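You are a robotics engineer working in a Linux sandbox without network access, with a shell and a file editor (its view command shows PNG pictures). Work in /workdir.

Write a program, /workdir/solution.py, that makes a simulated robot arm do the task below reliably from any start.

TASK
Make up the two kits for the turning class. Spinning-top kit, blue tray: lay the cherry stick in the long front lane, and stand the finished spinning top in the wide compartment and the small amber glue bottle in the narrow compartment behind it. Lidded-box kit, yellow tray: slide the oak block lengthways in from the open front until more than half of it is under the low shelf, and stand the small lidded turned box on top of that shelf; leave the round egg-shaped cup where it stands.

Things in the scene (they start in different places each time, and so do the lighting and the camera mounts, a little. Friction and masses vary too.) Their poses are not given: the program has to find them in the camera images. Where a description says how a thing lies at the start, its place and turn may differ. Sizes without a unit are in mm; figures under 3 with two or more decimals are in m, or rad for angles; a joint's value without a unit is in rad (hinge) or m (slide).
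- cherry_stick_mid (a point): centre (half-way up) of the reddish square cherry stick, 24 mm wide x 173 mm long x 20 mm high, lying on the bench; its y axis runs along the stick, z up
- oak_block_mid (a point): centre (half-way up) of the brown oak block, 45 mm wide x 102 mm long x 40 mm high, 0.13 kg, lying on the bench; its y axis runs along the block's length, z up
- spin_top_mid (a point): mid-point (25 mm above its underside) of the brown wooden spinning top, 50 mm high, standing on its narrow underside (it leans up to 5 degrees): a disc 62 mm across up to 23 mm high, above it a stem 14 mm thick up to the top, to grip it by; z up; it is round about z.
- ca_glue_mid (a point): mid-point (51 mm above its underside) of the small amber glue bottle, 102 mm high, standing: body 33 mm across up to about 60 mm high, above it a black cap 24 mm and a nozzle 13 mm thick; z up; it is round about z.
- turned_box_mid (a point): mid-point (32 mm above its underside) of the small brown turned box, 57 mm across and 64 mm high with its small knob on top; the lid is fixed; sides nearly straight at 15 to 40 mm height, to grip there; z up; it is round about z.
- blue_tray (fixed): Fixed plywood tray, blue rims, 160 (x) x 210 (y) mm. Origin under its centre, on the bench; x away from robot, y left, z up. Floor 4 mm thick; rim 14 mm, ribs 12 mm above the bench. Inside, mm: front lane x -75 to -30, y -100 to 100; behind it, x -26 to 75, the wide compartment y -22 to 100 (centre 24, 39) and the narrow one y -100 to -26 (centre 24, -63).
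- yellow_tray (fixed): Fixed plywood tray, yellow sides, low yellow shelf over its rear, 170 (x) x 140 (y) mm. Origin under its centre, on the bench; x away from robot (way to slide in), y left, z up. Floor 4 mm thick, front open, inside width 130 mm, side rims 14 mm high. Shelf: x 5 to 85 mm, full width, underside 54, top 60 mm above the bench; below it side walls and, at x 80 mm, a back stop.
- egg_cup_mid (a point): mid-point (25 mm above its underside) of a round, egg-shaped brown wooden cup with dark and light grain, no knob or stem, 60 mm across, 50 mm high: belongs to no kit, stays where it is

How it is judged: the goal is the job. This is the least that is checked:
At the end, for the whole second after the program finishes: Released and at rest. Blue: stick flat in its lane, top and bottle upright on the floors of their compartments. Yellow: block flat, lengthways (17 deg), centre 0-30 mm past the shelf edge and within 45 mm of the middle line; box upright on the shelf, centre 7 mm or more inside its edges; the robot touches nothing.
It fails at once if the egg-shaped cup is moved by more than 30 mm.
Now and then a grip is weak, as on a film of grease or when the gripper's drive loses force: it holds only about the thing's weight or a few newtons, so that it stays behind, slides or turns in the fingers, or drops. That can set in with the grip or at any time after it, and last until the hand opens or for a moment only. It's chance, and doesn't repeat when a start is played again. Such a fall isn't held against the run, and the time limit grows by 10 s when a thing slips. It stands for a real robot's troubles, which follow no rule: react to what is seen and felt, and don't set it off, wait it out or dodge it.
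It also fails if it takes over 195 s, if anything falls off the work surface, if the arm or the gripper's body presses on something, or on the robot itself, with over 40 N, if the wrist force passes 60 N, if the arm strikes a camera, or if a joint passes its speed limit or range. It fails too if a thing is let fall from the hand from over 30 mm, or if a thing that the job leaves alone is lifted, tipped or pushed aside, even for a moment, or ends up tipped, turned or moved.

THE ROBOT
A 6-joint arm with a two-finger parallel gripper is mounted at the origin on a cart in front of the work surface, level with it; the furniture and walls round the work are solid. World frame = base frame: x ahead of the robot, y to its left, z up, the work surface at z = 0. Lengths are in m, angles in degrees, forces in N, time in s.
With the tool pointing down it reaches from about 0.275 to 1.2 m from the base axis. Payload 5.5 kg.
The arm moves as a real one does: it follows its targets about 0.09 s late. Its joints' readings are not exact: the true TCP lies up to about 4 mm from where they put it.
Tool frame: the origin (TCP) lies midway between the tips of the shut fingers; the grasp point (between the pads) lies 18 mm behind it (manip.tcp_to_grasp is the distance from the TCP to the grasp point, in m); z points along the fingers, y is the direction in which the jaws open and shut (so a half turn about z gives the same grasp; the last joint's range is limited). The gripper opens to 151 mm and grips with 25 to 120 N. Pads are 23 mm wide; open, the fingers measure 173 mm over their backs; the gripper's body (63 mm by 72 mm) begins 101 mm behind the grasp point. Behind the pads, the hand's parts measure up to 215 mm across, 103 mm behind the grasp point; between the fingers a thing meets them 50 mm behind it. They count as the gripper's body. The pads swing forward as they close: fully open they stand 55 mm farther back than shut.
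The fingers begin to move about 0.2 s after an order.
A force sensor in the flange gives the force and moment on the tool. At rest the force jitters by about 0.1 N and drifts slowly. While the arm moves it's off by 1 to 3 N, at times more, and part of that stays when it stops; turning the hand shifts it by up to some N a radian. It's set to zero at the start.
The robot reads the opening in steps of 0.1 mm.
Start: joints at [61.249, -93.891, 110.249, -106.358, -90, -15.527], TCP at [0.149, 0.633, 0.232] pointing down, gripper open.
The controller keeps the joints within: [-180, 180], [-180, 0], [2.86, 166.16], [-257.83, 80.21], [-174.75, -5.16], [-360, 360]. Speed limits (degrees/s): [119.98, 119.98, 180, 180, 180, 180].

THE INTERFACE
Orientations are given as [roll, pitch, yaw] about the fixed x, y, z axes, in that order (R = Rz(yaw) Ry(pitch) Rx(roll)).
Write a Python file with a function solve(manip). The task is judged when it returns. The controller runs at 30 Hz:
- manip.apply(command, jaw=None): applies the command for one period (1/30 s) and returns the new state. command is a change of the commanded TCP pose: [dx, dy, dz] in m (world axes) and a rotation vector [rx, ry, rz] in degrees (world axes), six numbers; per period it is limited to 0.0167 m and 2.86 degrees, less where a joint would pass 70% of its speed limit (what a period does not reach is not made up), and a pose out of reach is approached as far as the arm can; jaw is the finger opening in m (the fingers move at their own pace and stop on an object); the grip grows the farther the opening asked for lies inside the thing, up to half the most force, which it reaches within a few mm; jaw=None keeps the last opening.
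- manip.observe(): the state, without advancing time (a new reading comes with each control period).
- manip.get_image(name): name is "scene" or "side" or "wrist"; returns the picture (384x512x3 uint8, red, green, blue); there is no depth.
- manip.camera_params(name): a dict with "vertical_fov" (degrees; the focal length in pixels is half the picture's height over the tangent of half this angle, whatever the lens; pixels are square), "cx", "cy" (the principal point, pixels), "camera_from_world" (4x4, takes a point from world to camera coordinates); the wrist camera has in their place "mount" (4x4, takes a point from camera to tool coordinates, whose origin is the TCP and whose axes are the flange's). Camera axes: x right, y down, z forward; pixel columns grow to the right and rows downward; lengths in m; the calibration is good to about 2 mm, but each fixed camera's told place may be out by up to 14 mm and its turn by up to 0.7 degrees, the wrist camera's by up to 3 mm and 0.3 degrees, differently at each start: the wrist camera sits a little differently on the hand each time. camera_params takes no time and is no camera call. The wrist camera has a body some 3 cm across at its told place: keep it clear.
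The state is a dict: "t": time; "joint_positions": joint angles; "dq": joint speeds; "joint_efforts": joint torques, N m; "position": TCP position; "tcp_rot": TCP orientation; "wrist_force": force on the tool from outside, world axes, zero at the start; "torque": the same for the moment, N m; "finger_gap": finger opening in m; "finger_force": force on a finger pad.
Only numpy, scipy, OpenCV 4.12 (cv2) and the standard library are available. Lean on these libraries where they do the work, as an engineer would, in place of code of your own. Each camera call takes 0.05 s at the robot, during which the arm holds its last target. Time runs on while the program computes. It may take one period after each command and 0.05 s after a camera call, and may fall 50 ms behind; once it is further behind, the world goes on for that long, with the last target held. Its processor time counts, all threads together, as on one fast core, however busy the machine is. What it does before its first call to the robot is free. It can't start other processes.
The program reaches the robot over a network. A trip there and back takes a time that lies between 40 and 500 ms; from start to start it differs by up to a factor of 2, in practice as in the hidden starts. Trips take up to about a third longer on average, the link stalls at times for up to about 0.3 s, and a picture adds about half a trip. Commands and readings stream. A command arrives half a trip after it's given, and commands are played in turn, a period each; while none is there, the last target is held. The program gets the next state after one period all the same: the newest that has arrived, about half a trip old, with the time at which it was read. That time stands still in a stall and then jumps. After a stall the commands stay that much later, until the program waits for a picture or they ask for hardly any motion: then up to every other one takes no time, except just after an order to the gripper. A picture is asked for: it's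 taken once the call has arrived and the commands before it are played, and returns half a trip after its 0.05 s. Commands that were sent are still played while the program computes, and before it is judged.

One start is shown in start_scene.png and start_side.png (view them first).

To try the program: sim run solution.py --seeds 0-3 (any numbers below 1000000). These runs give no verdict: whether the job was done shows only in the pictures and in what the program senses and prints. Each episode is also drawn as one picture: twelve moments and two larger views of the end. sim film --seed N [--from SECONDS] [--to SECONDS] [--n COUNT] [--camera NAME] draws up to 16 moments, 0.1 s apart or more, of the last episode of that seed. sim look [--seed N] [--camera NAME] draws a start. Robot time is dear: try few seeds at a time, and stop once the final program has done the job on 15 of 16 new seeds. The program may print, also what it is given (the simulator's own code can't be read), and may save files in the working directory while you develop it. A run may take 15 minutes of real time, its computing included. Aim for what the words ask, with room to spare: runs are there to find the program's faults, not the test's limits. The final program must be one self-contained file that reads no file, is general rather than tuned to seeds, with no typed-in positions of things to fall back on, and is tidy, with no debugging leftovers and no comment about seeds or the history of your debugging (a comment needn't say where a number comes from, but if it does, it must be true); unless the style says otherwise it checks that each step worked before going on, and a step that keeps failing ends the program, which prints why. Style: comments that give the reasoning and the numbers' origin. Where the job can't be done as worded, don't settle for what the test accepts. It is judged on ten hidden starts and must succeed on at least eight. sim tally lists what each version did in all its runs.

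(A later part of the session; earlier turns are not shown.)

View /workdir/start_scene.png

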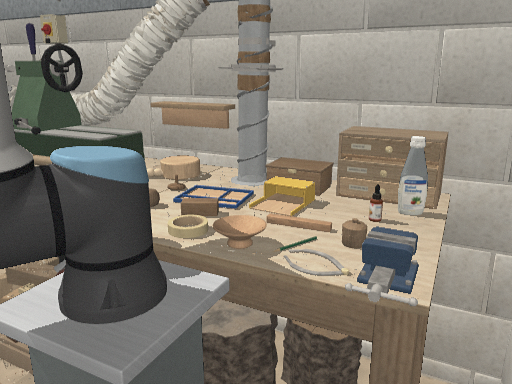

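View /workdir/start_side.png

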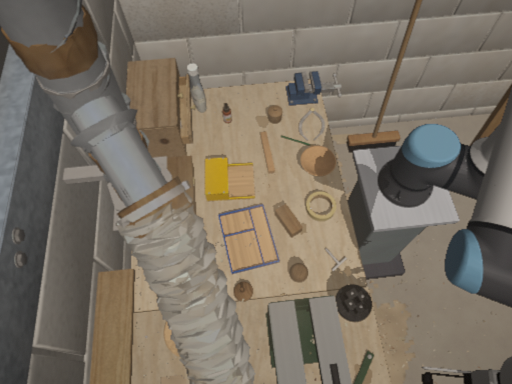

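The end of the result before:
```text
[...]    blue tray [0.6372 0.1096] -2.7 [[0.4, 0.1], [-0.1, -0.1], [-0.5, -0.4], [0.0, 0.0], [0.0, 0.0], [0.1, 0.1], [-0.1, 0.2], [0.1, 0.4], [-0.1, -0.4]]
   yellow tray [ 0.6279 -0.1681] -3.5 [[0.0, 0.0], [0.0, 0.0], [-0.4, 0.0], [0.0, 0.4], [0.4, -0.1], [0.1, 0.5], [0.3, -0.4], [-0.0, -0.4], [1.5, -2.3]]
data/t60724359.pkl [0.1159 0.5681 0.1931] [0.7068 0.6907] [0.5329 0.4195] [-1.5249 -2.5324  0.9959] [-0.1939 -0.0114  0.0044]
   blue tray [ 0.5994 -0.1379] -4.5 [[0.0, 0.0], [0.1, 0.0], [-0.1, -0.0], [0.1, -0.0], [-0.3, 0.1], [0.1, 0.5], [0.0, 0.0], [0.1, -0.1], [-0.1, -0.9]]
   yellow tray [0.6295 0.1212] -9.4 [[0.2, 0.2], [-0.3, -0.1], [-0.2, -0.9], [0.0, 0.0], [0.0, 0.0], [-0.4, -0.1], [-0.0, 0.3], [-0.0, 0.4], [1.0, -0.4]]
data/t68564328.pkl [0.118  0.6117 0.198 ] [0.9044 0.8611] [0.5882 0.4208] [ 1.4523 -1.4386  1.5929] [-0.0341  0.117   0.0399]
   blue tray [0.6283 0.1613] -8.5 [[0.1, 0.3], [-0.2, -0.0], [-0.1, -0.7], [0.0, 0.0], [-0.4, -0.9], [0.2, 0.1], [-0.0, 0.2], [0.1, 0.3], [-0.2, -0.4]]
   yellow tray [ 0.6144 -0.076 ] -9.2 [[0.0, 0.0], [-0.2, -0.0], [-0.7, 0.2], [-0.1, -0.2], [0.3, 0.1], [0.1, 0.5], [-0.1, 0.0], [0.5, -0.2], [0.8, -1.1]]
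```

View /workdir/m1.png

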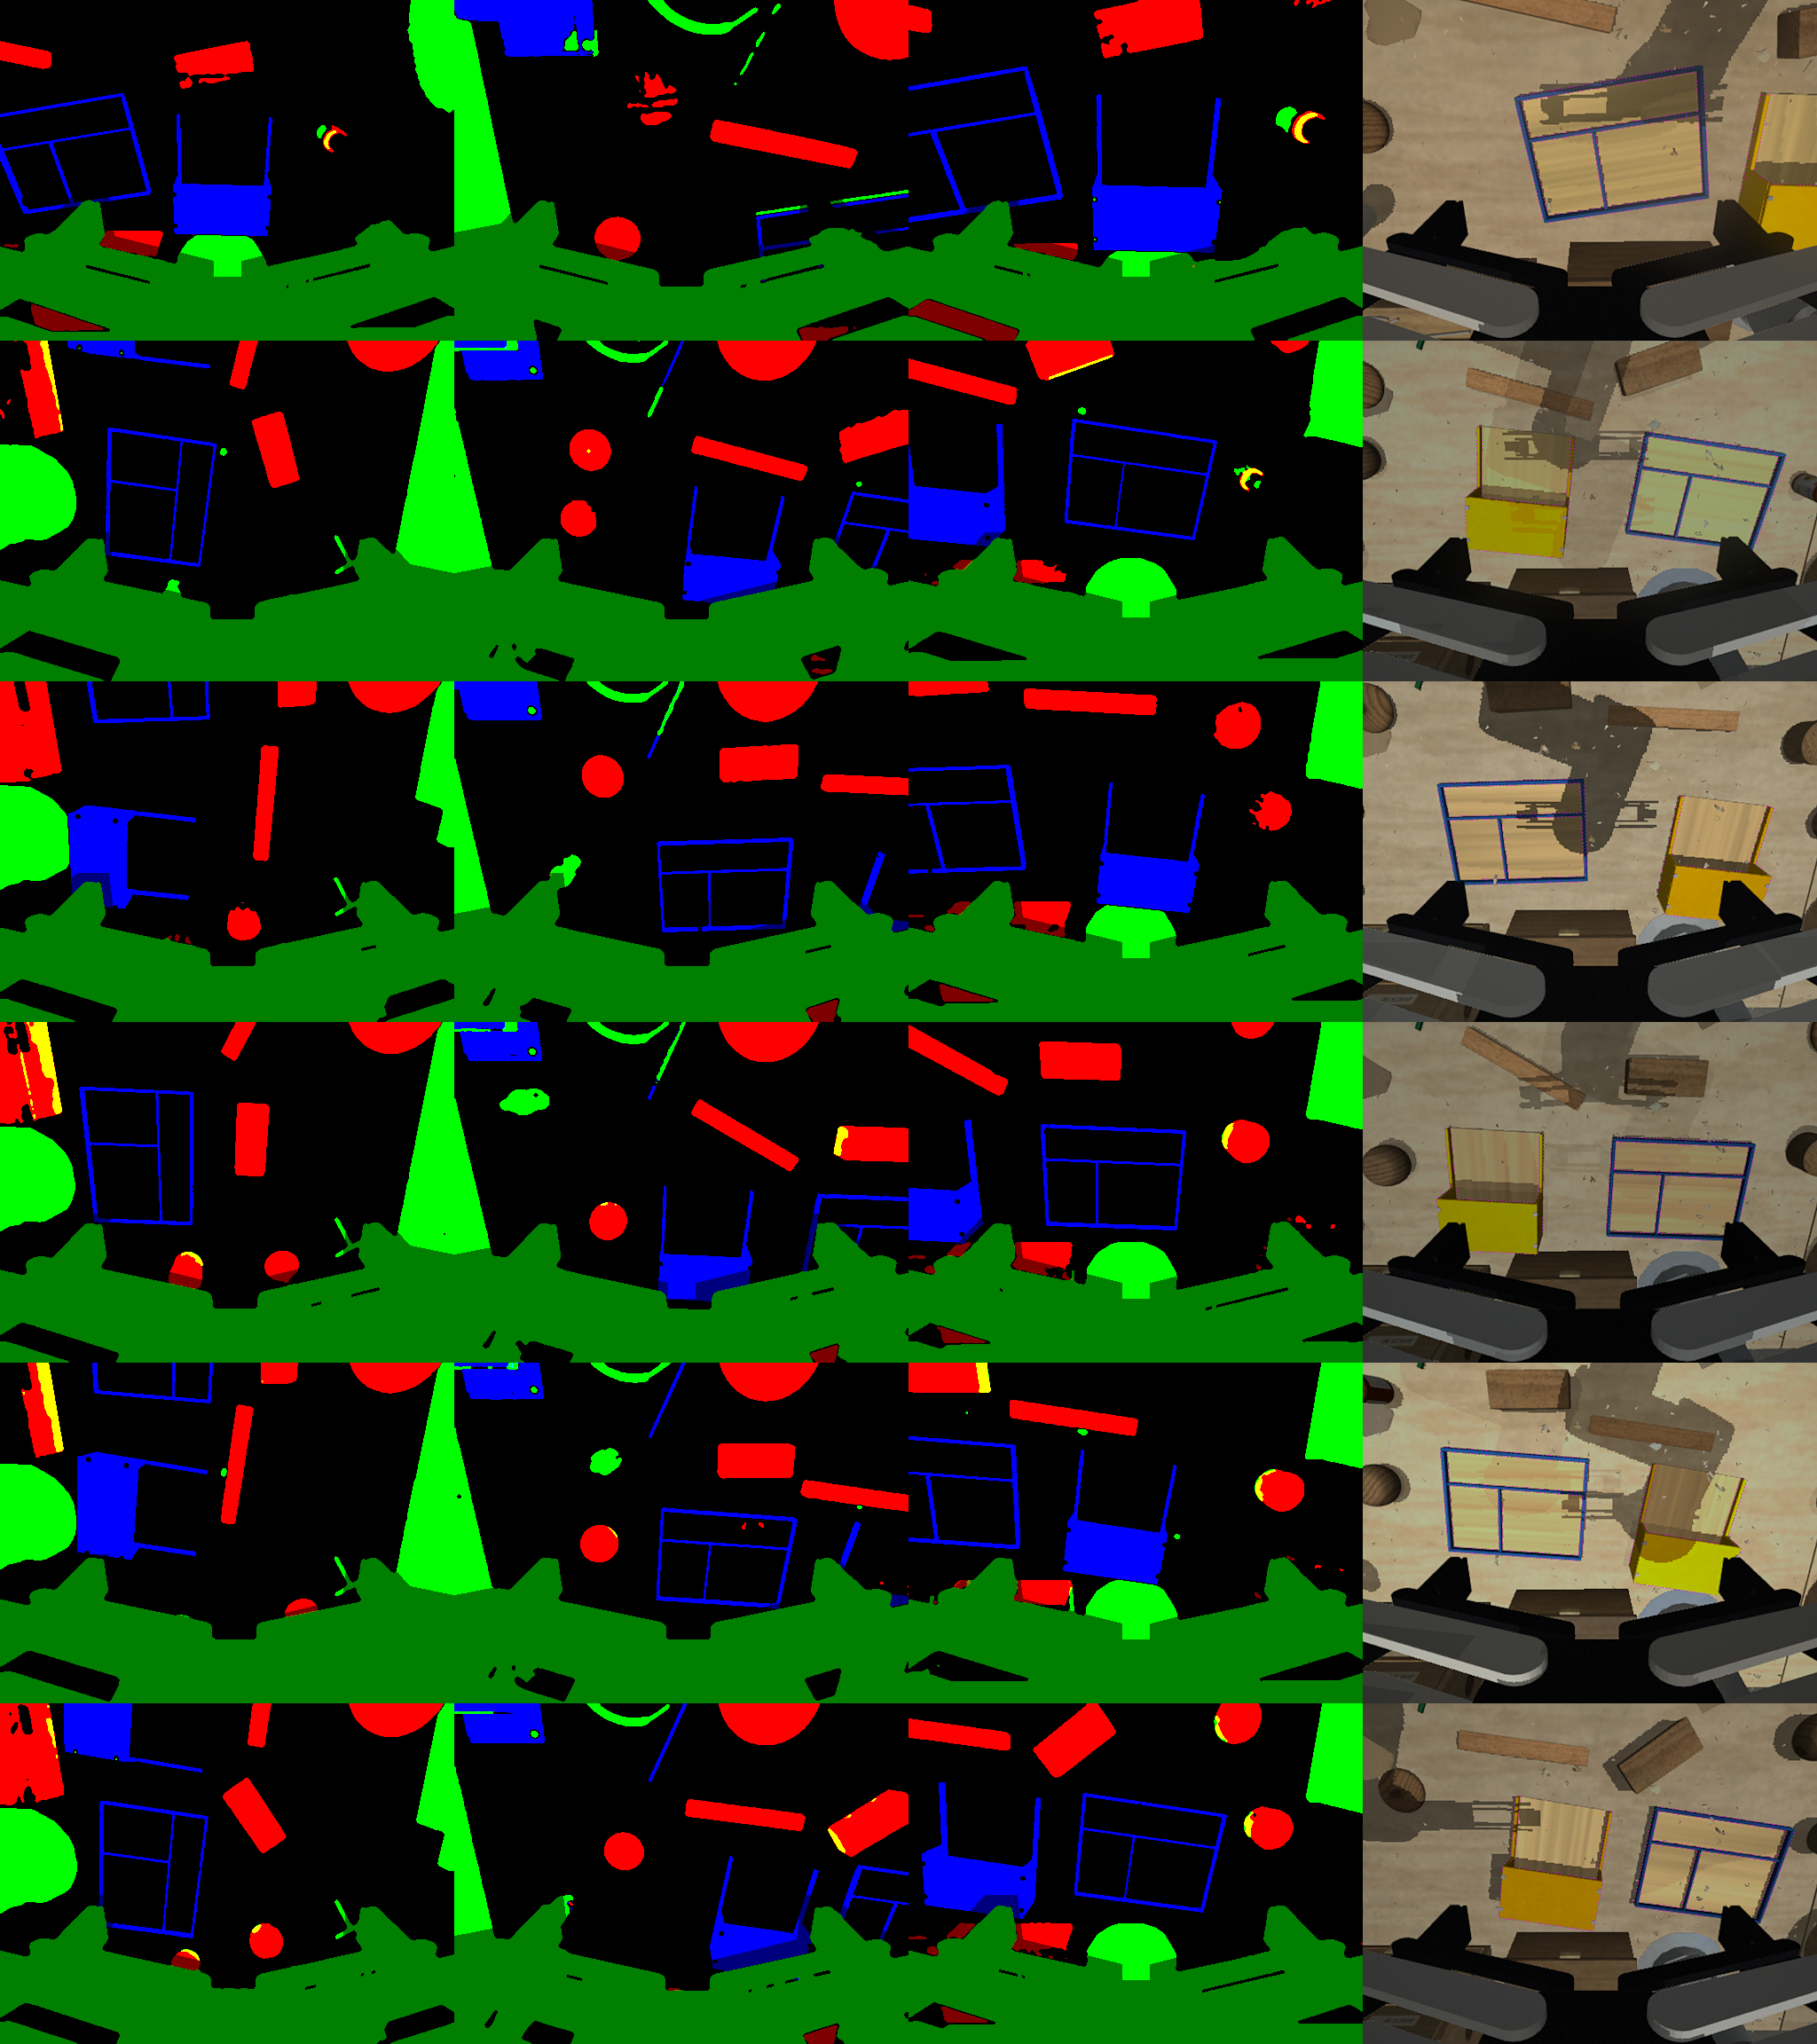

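```bash
cd /workdir; cat > dev/t2.py <<'E'
from t1 import *
o=[]
for f,ks in (('data/s0.pkl',(4,7,8)),('data/t58550359.pkl',(0,7,4)),('data/t59782837.pkl',(0,7,5))):
    D,cam,V=load(f)
    for k in ks:
        v=V[k]; cm=lambda a:cv2.applyColorMap(np.clip(a*500+100,0,255).astype('u1'),cv2.COLORMAP_TURBO)[...,::-1]
        o+=[np.clip(255*(v.im/255.)**.5,0,255).astype('u1')[:320],cm(v.red)[:320]]
        print(f,k,v.im[240:246,98:104].mean((0,1)),v.im[240:246,408:414].mean((0,1)),v.im[330:336,250:260].mean((0,1)),v.im[370:376,250:260].mean((0,1)),np.median(v.im[:200],axis=(0,1)))
mont(o,'m1.png',4)
E
OMP_NUM_THREADS=1 python3 dev/t2.py
```

View /workdir/m1.png

```text
data/s0.pkl 4 [4.0833 4.6389 4.8333] [40.4722 34.4167 25.1667] [5.85   5.6833 6.3333] [4.9333 5.05   6.0167] [145. 123.  94.]
data/s0.pkl 7 [4.3056 4.8611 4.8056] [41.6667 35.1111 25.5278] [5.0333 4.9667 5.8167] [4.95   5.05   5.8667] [143. 123.  90.]
data/s0.pkl 8 [5.4444 5.8611 5.9167] [22.2778 19.0278 14.5   ] [7.65   8.     9.2833] [7.3    7.55   8.8167] [157. 137.  96.]
data/t58550359.pkl 0 [10.9722  9.6389  8.3056] [17.4444 15.7778 13.1389] [6.7333 7.1    7.3833] [4.9167 4.9833 6.15  ] [177. 159. 125.]
data/t58550359.pkl 7 [8.8889 8.2778 5.8889] [22.9167 20.4722 15.7222] [6.0167 6.5    7.15  ] [3.05   3.4333 3.7   ] [151. 137. 102.]
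data/t58550359.pkl 4 [8.5556 7.9167 6.6667] [23.4722 21.6389 15.3889] [14.55   13.0667  8.9333] [4.1    4.2167 4.0167] [141. 129. 101.]
data/t59782837.pkl 0 [ 9.3056 10.1944 11.7222] [ 9.25    9.75   11.7222] [ 9.7667  9.5167 11.2333] [ 9.9     9.3167 11.0333] [190. 169. 128.]
data/t59782837.pkl 7 [6.4722 6.8611 8.3889] [6.0278 6.9167 8.2778] [7.0333 6.5333 7.8333] [6.9 6.6 7.8] [161. 144. 106.]
data/t59782837.pkl 5 [6.75   7.4167 8.7778] [6.3333 6.9444 8.4444] [7.1833 6.9    8.3   ] [6.95   6.65   8.0167] [164. 147. 115.]
```

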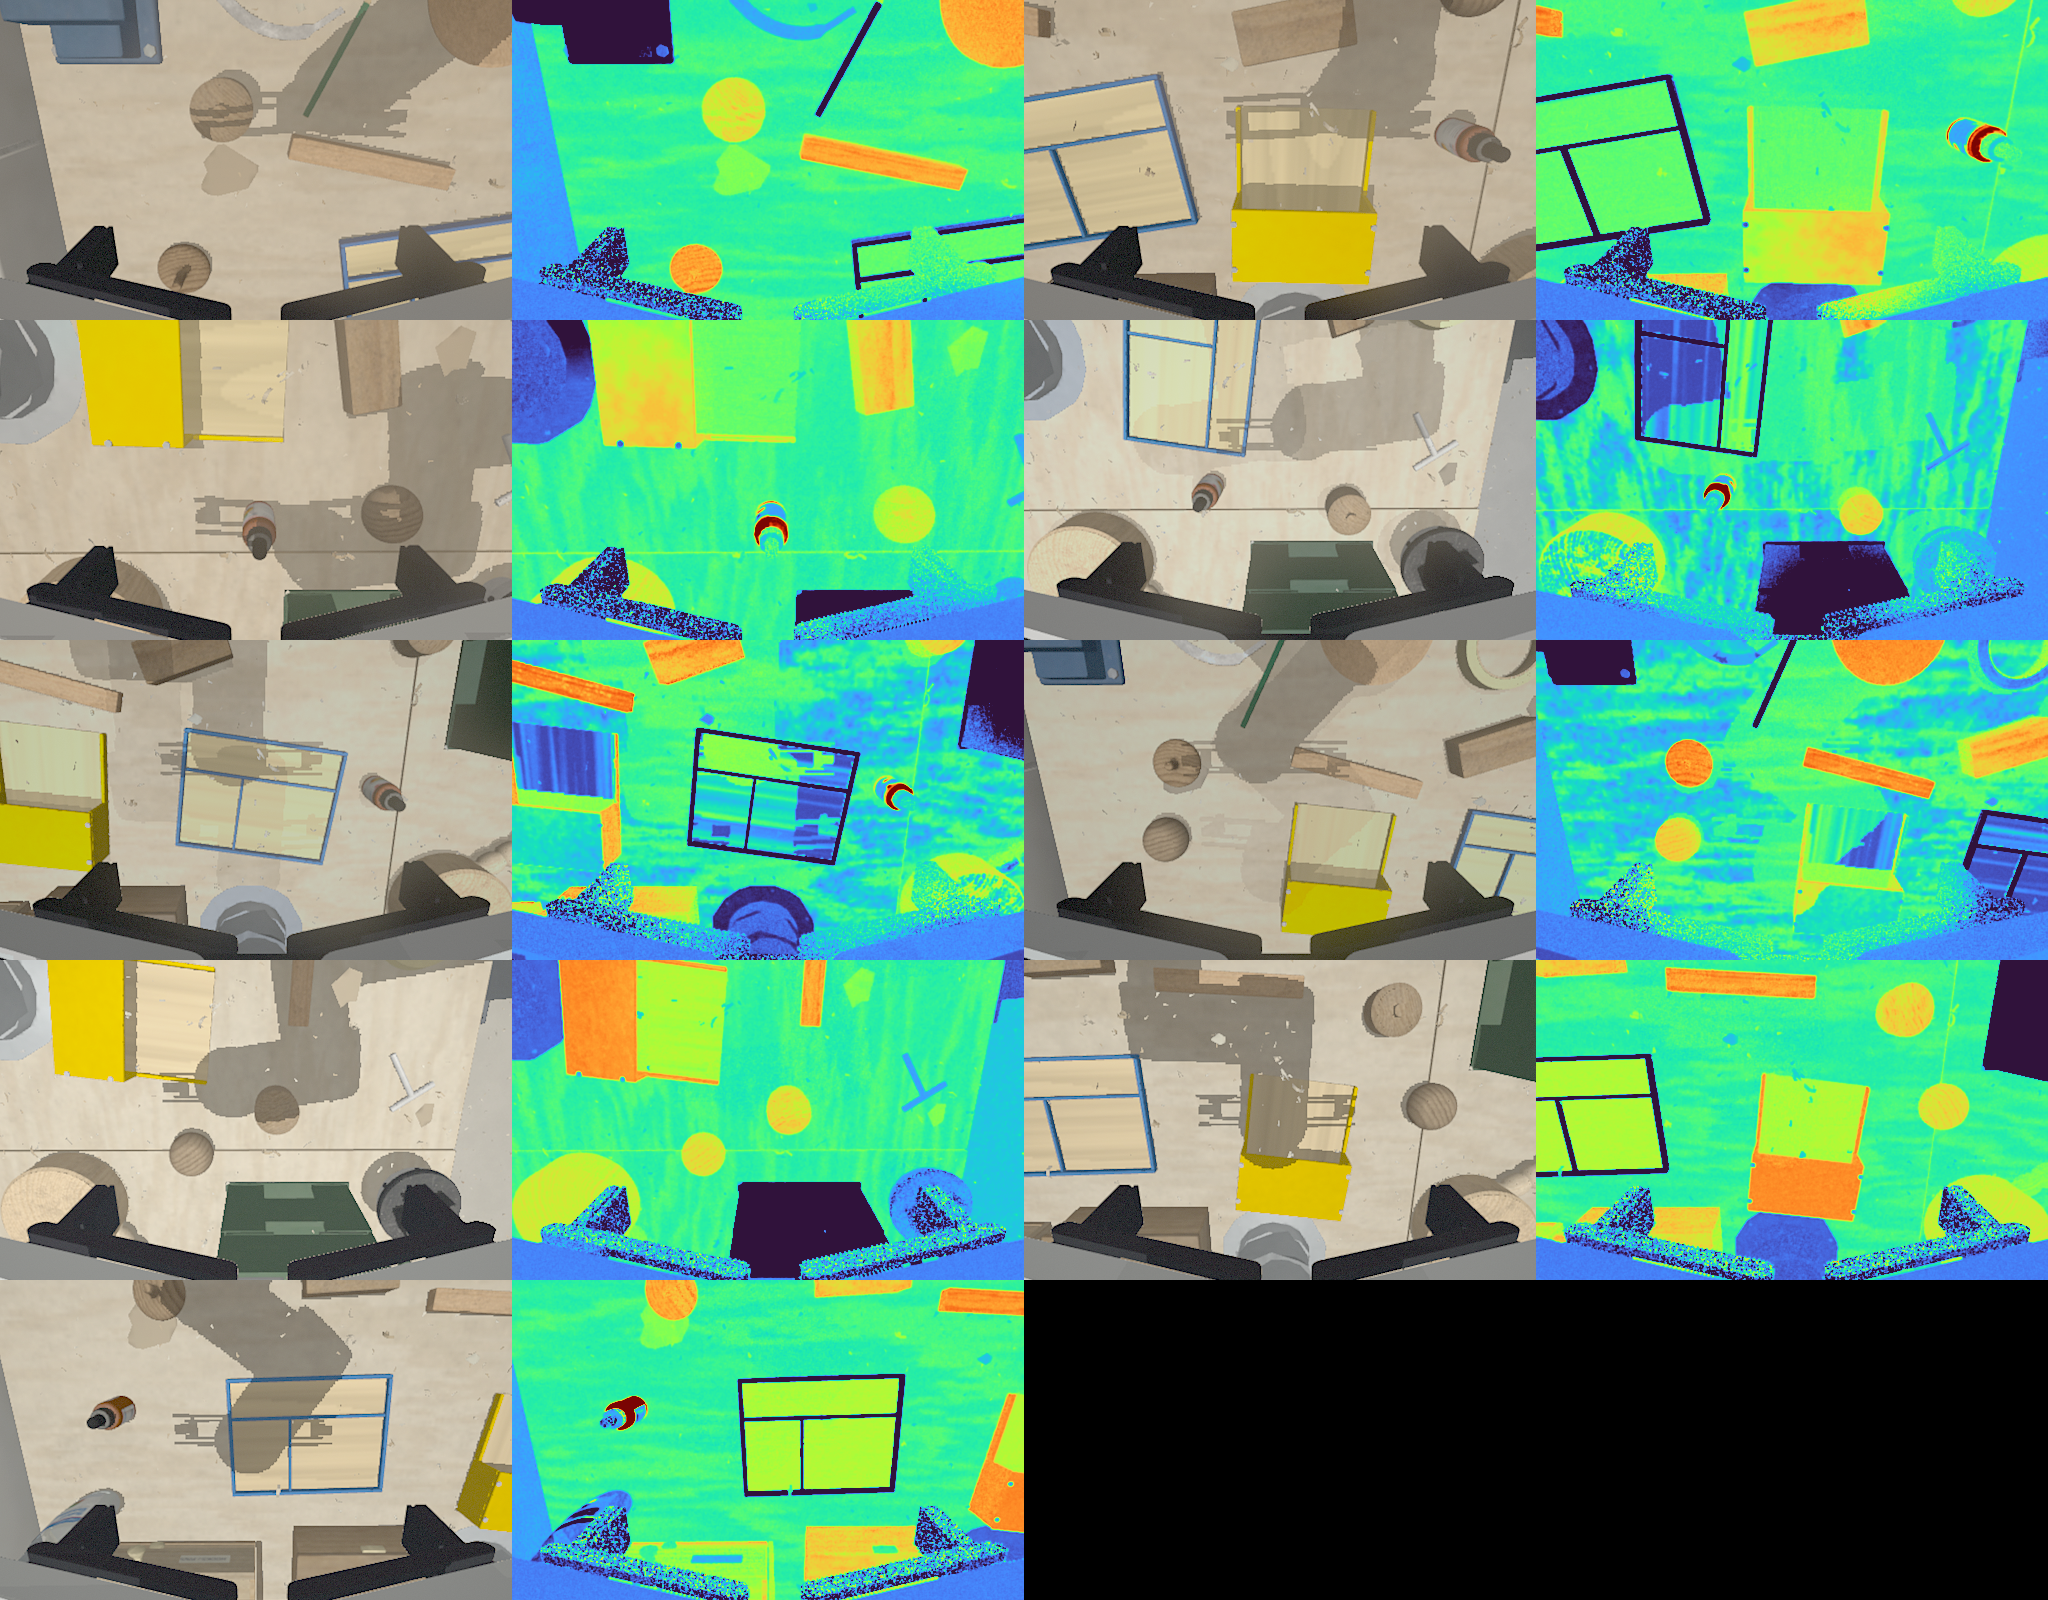

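```bash
cd /workdir; python3 - <<'E'
s=open('dev/vision.py').read()
a=s.index("# Outline of the open hand"); b=s.index("SLIDE = np.eye")
s=s[:a]+'''def pad_setback(gap):
    """How far the pad tips stand behind the TCP: 80 mm links give the stated 55 mm at 151 mm open."""
    return 0.080 - np.sqrt(0.080 ** 2 - min(gap / 2, 0.076) ** 2)


def hand_parts(gap):
    """Convex parts, in the tool frame, that enclose the fingers, their links and the palm."""
    g, z = gap / 2 / MM, -pad_setback(gap) / MM
    knuckle = cuboid(-15, 15, g + 2, g + 33, z - 62, z - 34)
    side = [cuboid(-11.5, 11.5, g, g + 11, z - 34, z),
            np.vstack([cuboid(-11.5, 11.5, g, g + 13, z - 14, z - 12), knuckle]),
            np.vstack([knuckle, cuboid(-26, 26, 8, 46, -165, -120)])]
    return side + [part * (1, -1, 1) for part in side] + [cuboid(-34, 34, -36, 36, -165, -119)]


class View:
    """A wrist picture, as one likeness map (0 to 1) per colour, and the tool pose it was taken from.

    Ratios of colour channels do not change in shadow, and taking them relative
    to the bench, which fills most of the picture, removes the light's tint.
    """

    def __init__(self, camera, image, tool, gap):
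        self.camera, self.tool = camera, tool
        hand = np.zeros(image.shape[:2], np.uint8)
        for part in hand_parts(gap):
            cv2.fillConvexPoly(hand, cv2.convexHull(self.project(transform(tool, part))[0].astype(np.int32)), 1)
        self.free = 1 - cv2.dilate(hand, np.ones((15, 15)))     # 7 px to spare for the mount's play
        smooth = cv2.GaussianBlur(image.astype(np.float32), (0, 0), 0.7)
        r, g, b = cv2.split(np.log(smooth + 2))
        rg, gb = r - g, g - b
        bench = (gb > 0.12) & (gb < 0.33) & (rg > 0) & (rg < 0.2) & (self.free > 0)
        if bench.sum() > 8000:
            # Overexposure only lowers the bench's redness, hence a high percentile.
            camera.bench = (np.percentile(rg[bench][::7], 70), np.median(gb[bench][::7]),
                            np.percentile(r[bench][::7], 70))
        red, warm, dark = rg - camera.bench[0], gb - camera.bench[1], camera.bench[2] - r

        def ramp(x, zero, one):
            return np.clip((x - zero) / (one - zero), 0, 1).astype(np.float32)

        # Measured against the bench: the wooden things are 0.1 to 0.2 redder, amber over 0.3,
        # plywood under 0.09; shadows are up to 1.0 darker, the bottle's cap more.
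        blue = ramp(red + warm, -0.3, -0.9) * ramp(dark, 2.4, 2.0)
        yellow = ramp(warm, 0.3, 1.0) * ramp(red, 0.4, 0.3)
        paint = cv2.dilate(np.maximum(ramp(red + warm, -0.55, -0.75) * ramp(dark, 2.0, 1.6), yellow), np.ones((3, 3)))
        amber = ramp(red, 0.22, 0.36) * ramp(dark, 2.4, 2.0)
        bottle = np.maximum.reduce([ramp(red, 0.12, 0.3), ramp(red + warm, -0.06, -0.22), ramp(dark, 0.85, 1.5)])
        self.maps = {"blue": blue, "yellow": yellow, "bottle": bottle * (1 - paint),
                     "wood": ramp(red, 0.0, 0.2) * ramp(warm, 0.7, 0.4),
                     "amber": cv2.dilate(cv2.medianBlur(amber, 3), np.ones((15, 15)))}

    def eye(self):
        return self.tool @ self.camera.mount

    def project(self, points):
        eye = self.eye()
        local = (points - eye[:3, 3]) @ eye[:3, :3]
        local[..., 2] = np.maximum(local[..., 2], 0.02)
        return self.camera.focal * local[..., :2] / local[..., 2:] + self.camera.centre, local

    def sees(self, uv):
        u, v = np.rint(uv[..., 0]).astype(int), np.rint(uv[..., 1]).astype(int)
        inside = (u > 3) & (u < 508) & (v > 3) & (v < 380)
        return inside & (self.free[np.clip(v, 0, 383), np.clip(u, 0, 511)] > 0)

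    def outline(self, parts, hidden_by=()):
        """World points, some 4 px apart, on the visible silhouette of convex parts; outward normals in px."""
        hulls = []
        for part in [*parts, *hidden_by]:
            uv = self.project(part)[0]
            order = cv2.convexHull(uv.astype(np.float32), returnPoints=False)[:, 0]
            order = np.append(order, order[0])
            edge = np.diff(uv[order], axis=0)
            length = np.hypot(*edge.T) + 1e-9
            normal = edge[:, ::-1] * (1, -1) / length[:, None]
            hulls.append((part[order], np.append(0, np.cumsum(length)), normal, (uv[order[:-1]] * normal).sum(1)))
        points, normals = [], []
        for i, (corners, arc, normal, _) in enumerate(hulls[:len(parts)]):
            count = int(np.clip(arc[-1] / 4, 8, 120))
            at = (np.arange(count) + 0.5) * arc[-1] / count
            along = np.stack([np.interp(at, arc, c) for c in corners.T], axis=1)
            uv = self.project(along)[0]
            keep = self.sees(uv)
            for j, (_, _, other, offset) in enumerate(hulls):
                if j != i:
                    keep &= (uv @ other.T - offset).max(axis=1) > 0.5
            points.append(along[keep])
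            normals.append(normal[np.searchsorted(arc, at[keep]) - 1])
        return np.vstack(points), np.vstack(normals)

    def edges(self, name, T, reach, hidden_by=()):
        """Compare a shape's silhouette with the picture.

        From each silhouette point, search along its normal for the steepest fall of
        the shape's colour; unlike a threshold this still works under a smudge on the
        lens. Returns the points, how far in px each lies outside that edge (NaN
        where there is none) and the derivative of that by the point's position.
        """
        points, normals = self.outline([transform(T, part) for part in SHAPES[name]], hidden_by)
        if not len(points):
            return points, np.zeros(0), points
        uv, local = self.project(points)
        steps = np.arange(-reach - 3, reach + 4)
        rays = (uv[:, None] + steps[:, None] * normals[:, None]).astype(np.float32)
        profile = cv2.remap(self.maps[COLOUR[name]], rays, None, cv2.INTER_LINEAR, borderMode=cv2.BORDER_REPLICATE)
        fall = 0.5 * (profile[:, :-4] + profile[:, 1:-3] - profile[:, 3:-1] - profile[:, 4:])
        fall *= self.sees(rays[:, 2:-2])
        best = 1 + np.argmax(fall[:, 1:-1] * (1 - 0.5 * (steps[3:-3] / reach) ** 2), axis=1)
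        before, peak, after = (fall[np.arange(len(best)), best + k] for k in (-1, 0, 1))
        fraction = np.clip(0.5 * (after - before) / np.maximum(2 * peak - before - after, 1e-3), -0.5, 0.5)
        outside = np.where(peak > 0.15, -(steps[best + 2] + fraction), np.nan)
        slope = np.c_[normals, -(normals * local[:, :2]).sum(axis=1) / local[:, 2]]
        return points, outside, (slope * self.camera.focal / local[:, 2:]) @ self.eye()[:3, :3].T


'''+s[b:]
a=s.index("def silhouette_terms"); b=s.index("def calibrate")
s=s[:a]+'''def robust_weights(d, scale):
    """Cauchy weights, and the misfits with those of points without an edge made harmless."""
    return np.nan_to_num(1 / (1 + (d / scale) ** 2)), np.nan_to_num(d)


def fit(name, T, views, freedoms=SLIDE, hidden_by=(), reaches=(14, 10, 6, 4, 4)):
    """Move a shape until its silhouette lies on its colour's edges in all views.

    Gauss-Newton, with a search that narrows from step to step. Returns the pose
    and the mean misfit in px, each point counting for at most 4 px.
    """
    views = [v for v in views if v.sees(v.project(transform(T, np.vstack(SHAPES[name])))[0]).mean() > 0.1]
    # Damping in units of 1 cm and 0.2 rad keeps unseen freedoms (a round thing's yaw) still.
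    damping = 3 * freedoms @ np.diag([0.01 ** -2] * 3 + [0.2 ** -2] * 3) @ freedoms.T
    for reach in reaches:
        terms = [v.edges(name, T, reach, hidden_by) for v in views]
        if sum(len(t[0]) for t in terms) < 12:
            return T, np.inf
        points, misfit, slope = (np.concatenate(x) for x in zip(*terms))
        J = np.c_[slope, np.cross(points - T[:3, 3], slope)] @ freedoms.T
        w, d = robust_weights(misfit, reach ** 2 / 16)
        T = nudged(T, -np.linalg.solve(J.T * w @ J + damping, J.T * w @ d) @ freedoms)
    return T, np.fmin(abs(misfit), 4).mean()


'''+s[b:]
s=s.replace("points, d, slope = silhouette_terms(name, T, view)","points, misfit, slope = view.edges(name, T, 4)\n                w, d = robust_weights(misfit, 1)")
s=s.replace("w = 0.1 / (1 + d ** 2)      #","w *= 0.1      #").replace("for _ in range(4):\n        H","for _ in range(3):\n        H")
s=s.replace("from scipy.ndimage import map_coordinates\n","")
s=s.replace("        self.mount = self.told_mount.copy()\n","        self.mount = self.told_mount.copy()\n        self.bench = (0.11, 0.23, 5.0)      # log R/G, log G/B, log R; renewed by every view of the bench\n")
a=s.index("def blobs"); b=s.index("def rectangle")
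s=s[:a]+'''def blobs(views, colour, height, min_area, level=0.5, bridge=1):
    """Patches of a level plane over the bench that the views agree show a colour: a list of xy points."""
    points = np.dstack([GRID, np.full(GRID.shape[:2], height)])
    votes, seen = np.zeros((2, *GRID.shape[:2]))
    for view in views:
        uv = view.project(points)[0].astype(np.float32)
        free = cv2.remap(view.free, uv, None, cv2.INTER_NEAREST)
        seen += free
        votes += free * cv2.remap(view.maps[colour], uv, None, cv2.INTER_LINEAR)
    mask = cv2.morphologyEx((votes > level * seen).astype(np.uint8), cv2.MORPH_CLOSE, np.ones((bridge, bridge)))
    count, labels, stats, _ = cv2.connectedComponentsWithStats(mask)
    return [GRID[labels == i] for i in range(1, count) if stats[i, cv2.CC_STAT_AREA] * CELL ** 2 >= min_area]


'''+s[b:]
s=s.replace('blobs(views, "blue", 0.010, 0.001, bridge=5)','blobs(views, "blue", 0.010, 0.001, level=0.4, bridge=5)')
s+='''

def find_things(views):
    """The loose things as they stand at the start, by name."""
    starts, rounds = {"stick": [], "block": []}, []
    for patch in blobs(views, "wood", 0.02, 0.001, level=0.52):
        centre, (short, long), angle = rectangle(patch)
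        if short < 0.04 and 0.14 < long < 0.2:
            starts["stick"].append(resting("stick", centre, angle - 90))
        elif short < 0.07 and 0.085 < long < 0.13:
            starts["block"].append(resting("block", centre, angle - 90))
        elif 0.035 < short and long < 0.085:
            rounds.append(centre)
    starts["bottle"] = [resting("bottle", patch.mean(axis=0)) for patch in blobs(views, "amber", 0.055, 0.0004)]
    found = {name: best_fit(name, starts[name], views) for name in starts}
    # Top, box and cup are alike from above; they differ in outline and height as seen from aside.
    names = ("top", "box", "cup")
    fits = [[fit(name, resting(name, centre), views) for centre in rounds] for name in names]
    errors = np.array([[min(error, 4) for _, error in row] for row in fits]).reshape(3, -1)
    print(errors.round(2).tolist())
    for i, j in zip(*linear_sum_assignment(errors)):
        found[names[i]] = fits[i][j]
    print({k:round(v[1],2) for k,v in found.items()})
    return {name: T for name, (T, error) in found.items() if error < 2.2}
'''
open('dev/vision.py','w').write(s)
s=open('dev/t1.py').read()
s=s.replace("r[1],r[0]))","r[1],r[0]),s['finger_gap'])").replace("SHAPES[n]]))[0]","SHAPES[n]])[0])[0]").replace("scales=(1,)","reaches=(4,)")
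s=s[:s.index("    for n,T in tr.items(): print")]+'''    t=time.process_time(); th=find_things(V); print(time.process_time()-t)
    for n,T in th.items():
        print('  ',n,T[:2,3],heading(T[:,0]).round(1), (fit(n,T,V,ANY[:3])[0]-T)[:3,3].round(4)*1e3)
        c=[]
        for v in V:
            u=v.project(T[:3,3][None])[0][0]
            if v.sees(u[None])[0] and n not in('stick','block'):
                im=cv2.resize(cv2.getRectSubPix(v.im,(80,80),tuple(np.round(u)+.5)),None,fx=2,fy=2,interpolation=cv2.INTER_CUBIC); im=(255*(im/255)**.6).astype('u1')
                for q in v.project(v.outline([transform(T,p) for p in SHAPES[n]])[0])[0]: cv2.circle(im,np.rint((q-np.round(u)+39)*2+.5).astype(int),1,(255,0,255),-1)
                c.append((np.linalg.norm((v.eye()-T)[:2,3]),im))
        c.sort(key=lambda x:-x[0])
        if c: o+=[c[0][1],c[1][1],c[-1][1]]
  mont(o,'m1.png',12)
  D=pickle.load(open('data/s0.pkl','rb')); o=[]
  for k in (0,1):
    im,s=D['views'][k]; v=View(Camera(D['par']['wrist']),im,np.eye(4),s['finger_gap']); im=(255*(im/255)**.5).astype('u1'); im[...,0][v.free==0]+=80; o.append(im)
  mont(o,'m2.png',2)
'''
open('dev/t1.py','w').write(s)
E
OMP_NUM_THREADS=1 python3 dev/t1.py
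```

View /workdir/m1.png

View /workdir/m2.png

```text
data/s0.pkl [0.1687 0.4173 0.1909] [1.3776 1.635 ] [0.8609 0.4414] [ 0.8749 -0.3354  2.1126] [-0.3673  0.1553  0.0709]
[[0.57], [2.15], [1.28]]
{'stick': np.float64(0.54), 'block': np.float64(0.78), 'bottle': np.float64(1.29), 'top': np.float64(0.57)}
0.21353312000000013
   stick [ 0.4568 -0.1821] -11.8 [-0.  -0.1  0.4]
   block [0.4805 0.132 ] 10.2 [-0.   0.   0.1]
   bottle [0.5788 0.2963] 31.3 [ 0.3  0.6 -1.9]
   top [ 0.5858 -0.3851] 2.3 [ 0.9 -1.4 -4.1]
data/t58550359.pkl [0.1865 0.407  0.148 ] [0.7958 0.7594] [0.6844 0.5854] [-0.1911 -0.594   0.7944] [-0.1518  0.0611  0.2589]
[[2.0, 0.63, 1.48], [0.77, 2.23, 1.63], [1.72, 2.0, 0.58]]
{'stick': np.float64(0.58), 'block': np.float64(0.73), 'bottle': np.float64(1.41), 'top': np.float64(0.63), 'box': np.float64(0.77), 'cup': np.float64(0.58)}
0.3079598630000002
   stick [ 0.4677 -0.1041] -15.0 [ 0.  -0.  -0.8]
   block [0.4332 0.0651] 17.9 [ 0.   0.  -1.5]
   bottle [0.5996 0.3064] 17.6 [ 2.2  2.8 -9.2]
   top [ 0.4545 -0.3363] 1.5 [ 0.2 -1.2 -4.4]
   box [0.4126 0.3343] -28.7 [-0.1  0.8 -1.7]
   cup [ 0.5539 -0.3572] 0.3 [ 0.5 -0.7 -2.2]
data/t59782837.pkl [0.0851 0.3381 0.1252] [1.0747 0.5855] [0.7279 0.4065] [-0.3801 -1.7099  3.168 ] [-0.2982  0.1416  0.1182]
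[[0.54, 2.04, 0.96], [2.23, 0.41, 1.72], [1.86, 1.63, 0.43]]
{'stick': np.float64(0.46), 'block': np.float64(0.66), 'bottle': np.float64(0.77), 'top': np.float64(0.54), 'box': np.float64(0.41), 'cup': np.float64(0.43)}
0.3139790750000002
   stick [0.4467 0.0881] -2.8 [-0.1 -0.  -1.6]
   block [ 0.4138 -0.0994] 3.2 [-0.  -0.1 -0.8]
   bottle [ 0.571 -0.378] -19.4 [-0.1 -0.1  0.1]
   top [ 0.4341 -0.3158] 1.2 [-0.1 -0.5 -2.4]
   box [0.4773 0.2766] -1.6 [-0.  -0.2  0.5]
   cup [0.5913 0.3384] 13.7 [ 1.3  2.2 -5.6]
data/t6.pkl [0.1104 0.4474 0.1608] [1.1706 1.202 ] [0.8724 0.4924] [-0.2714 -1.3362  4.2603] [-0.1618  0.1427  0.246 ]
[[0.7, 2.2, 1.6], [2.13, 0.39, 1.52], [1.77, 1.91, 0.46]]
{'stick': np.float64(0.59), 'block': np.float64(0.73), 'bottle': np.float64(0.71), 'top': np.float64(0.7), 'box': np.float64(0.39), 'cup': np.float64(0.46)}
0.3219438920000002
   stick [ 0.4601 -0.1116] -29.7 [-0.   0.   0.5]
   block [0.4703 0.0756] -1.7 [-0.  -0.  -1.7]
   bottle [ 0.4084 -0.4065] -6.7 [0.  0.  0.2]
   top [0.4114 0.2968] -5.3 [-0.4  2.7 -8.4]
   box [0.5745 0.2993] 1.4 [-0.1 -0.1  0.2]
   cup [ 0.5889 -0.3178] -1.4 [ 0.2 -0.2 -0.9]
data/t60724359.pkl [0.1056 0.4463 0.1734] [0.9802 0.7476] [0.783  0.4276] [-1.4062 -2.4685  1.3751] [-0.1724 -0.0125 -0.0066]
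[[0.88, 1.37, 2.55], [2.75, 1.56, 0.36], [2.12, 0.53, 1.95]]
{'stick': np.float64(0.43), 'block': np.float64(0.82), 'bottle': np.float64(0.75), 'top': np.float64(0.88), 'box': np.float64(0.36), 'cup': np.float64(0.53)}
0.36214534600000015
   stick [0.4924 0.0614] -8.1 [ 0.  -0.1 -1.5]
   block [ 0.4379 -0.1031] 0.5 [-0.   0.  -1.7]
   bottle [ 0.4374 -0.308 ] 3.4 [0.1 0.8 3.4]
   top [0.3745 0.3152] 5.2 [ -1.2   3.9 -10.4]
   box [0.5889 0.3502] -4.5 [-0.  0. -0.]
   cup [ 0.5627 -0.3296] 3.4 [ 0.8 -0.8 -3.1]
data/t68564328.pkl [0.119  0.462  0.1592] [1.3269 1.0076] [0.8785 0.4564] [ 1.2646 -1.5527  1.9307] [-0.0392  0.1474  0.0542]
[[0.92, 0.59, 2.45], [1.48, 2.26, 0.47], [0.5, 2.04, 2.05]]
{'stick': np.float64(0.43), 'block': np.float64(0.73), 'bottle': np.float64(0.95), 'top': np.float64(0.59), 'box': np.float64(0.47), 'cup': np.float64(0.5)}
0.34926061200000014
   stick [ 0.4552 -0.1138] -7.3 [-0.  -0.  -0.4]
   block [0.4655 0.0662] 35.1 [ 0.   0.  -0.3]
   bottle [ 0.5995 -0.394 ] 9.1 [ 0.1 -0.1 -0.3]
   top [ 0.5114 -0.2921] -5.8 [ 0.3 -0.8 -3.2]
   box [0.5805 0.3326] 12.2 [-0.7 -1.4  3.5]
   cup [0.4409 0.2746] 0.5 [-0.   1.6 -4.9]
```

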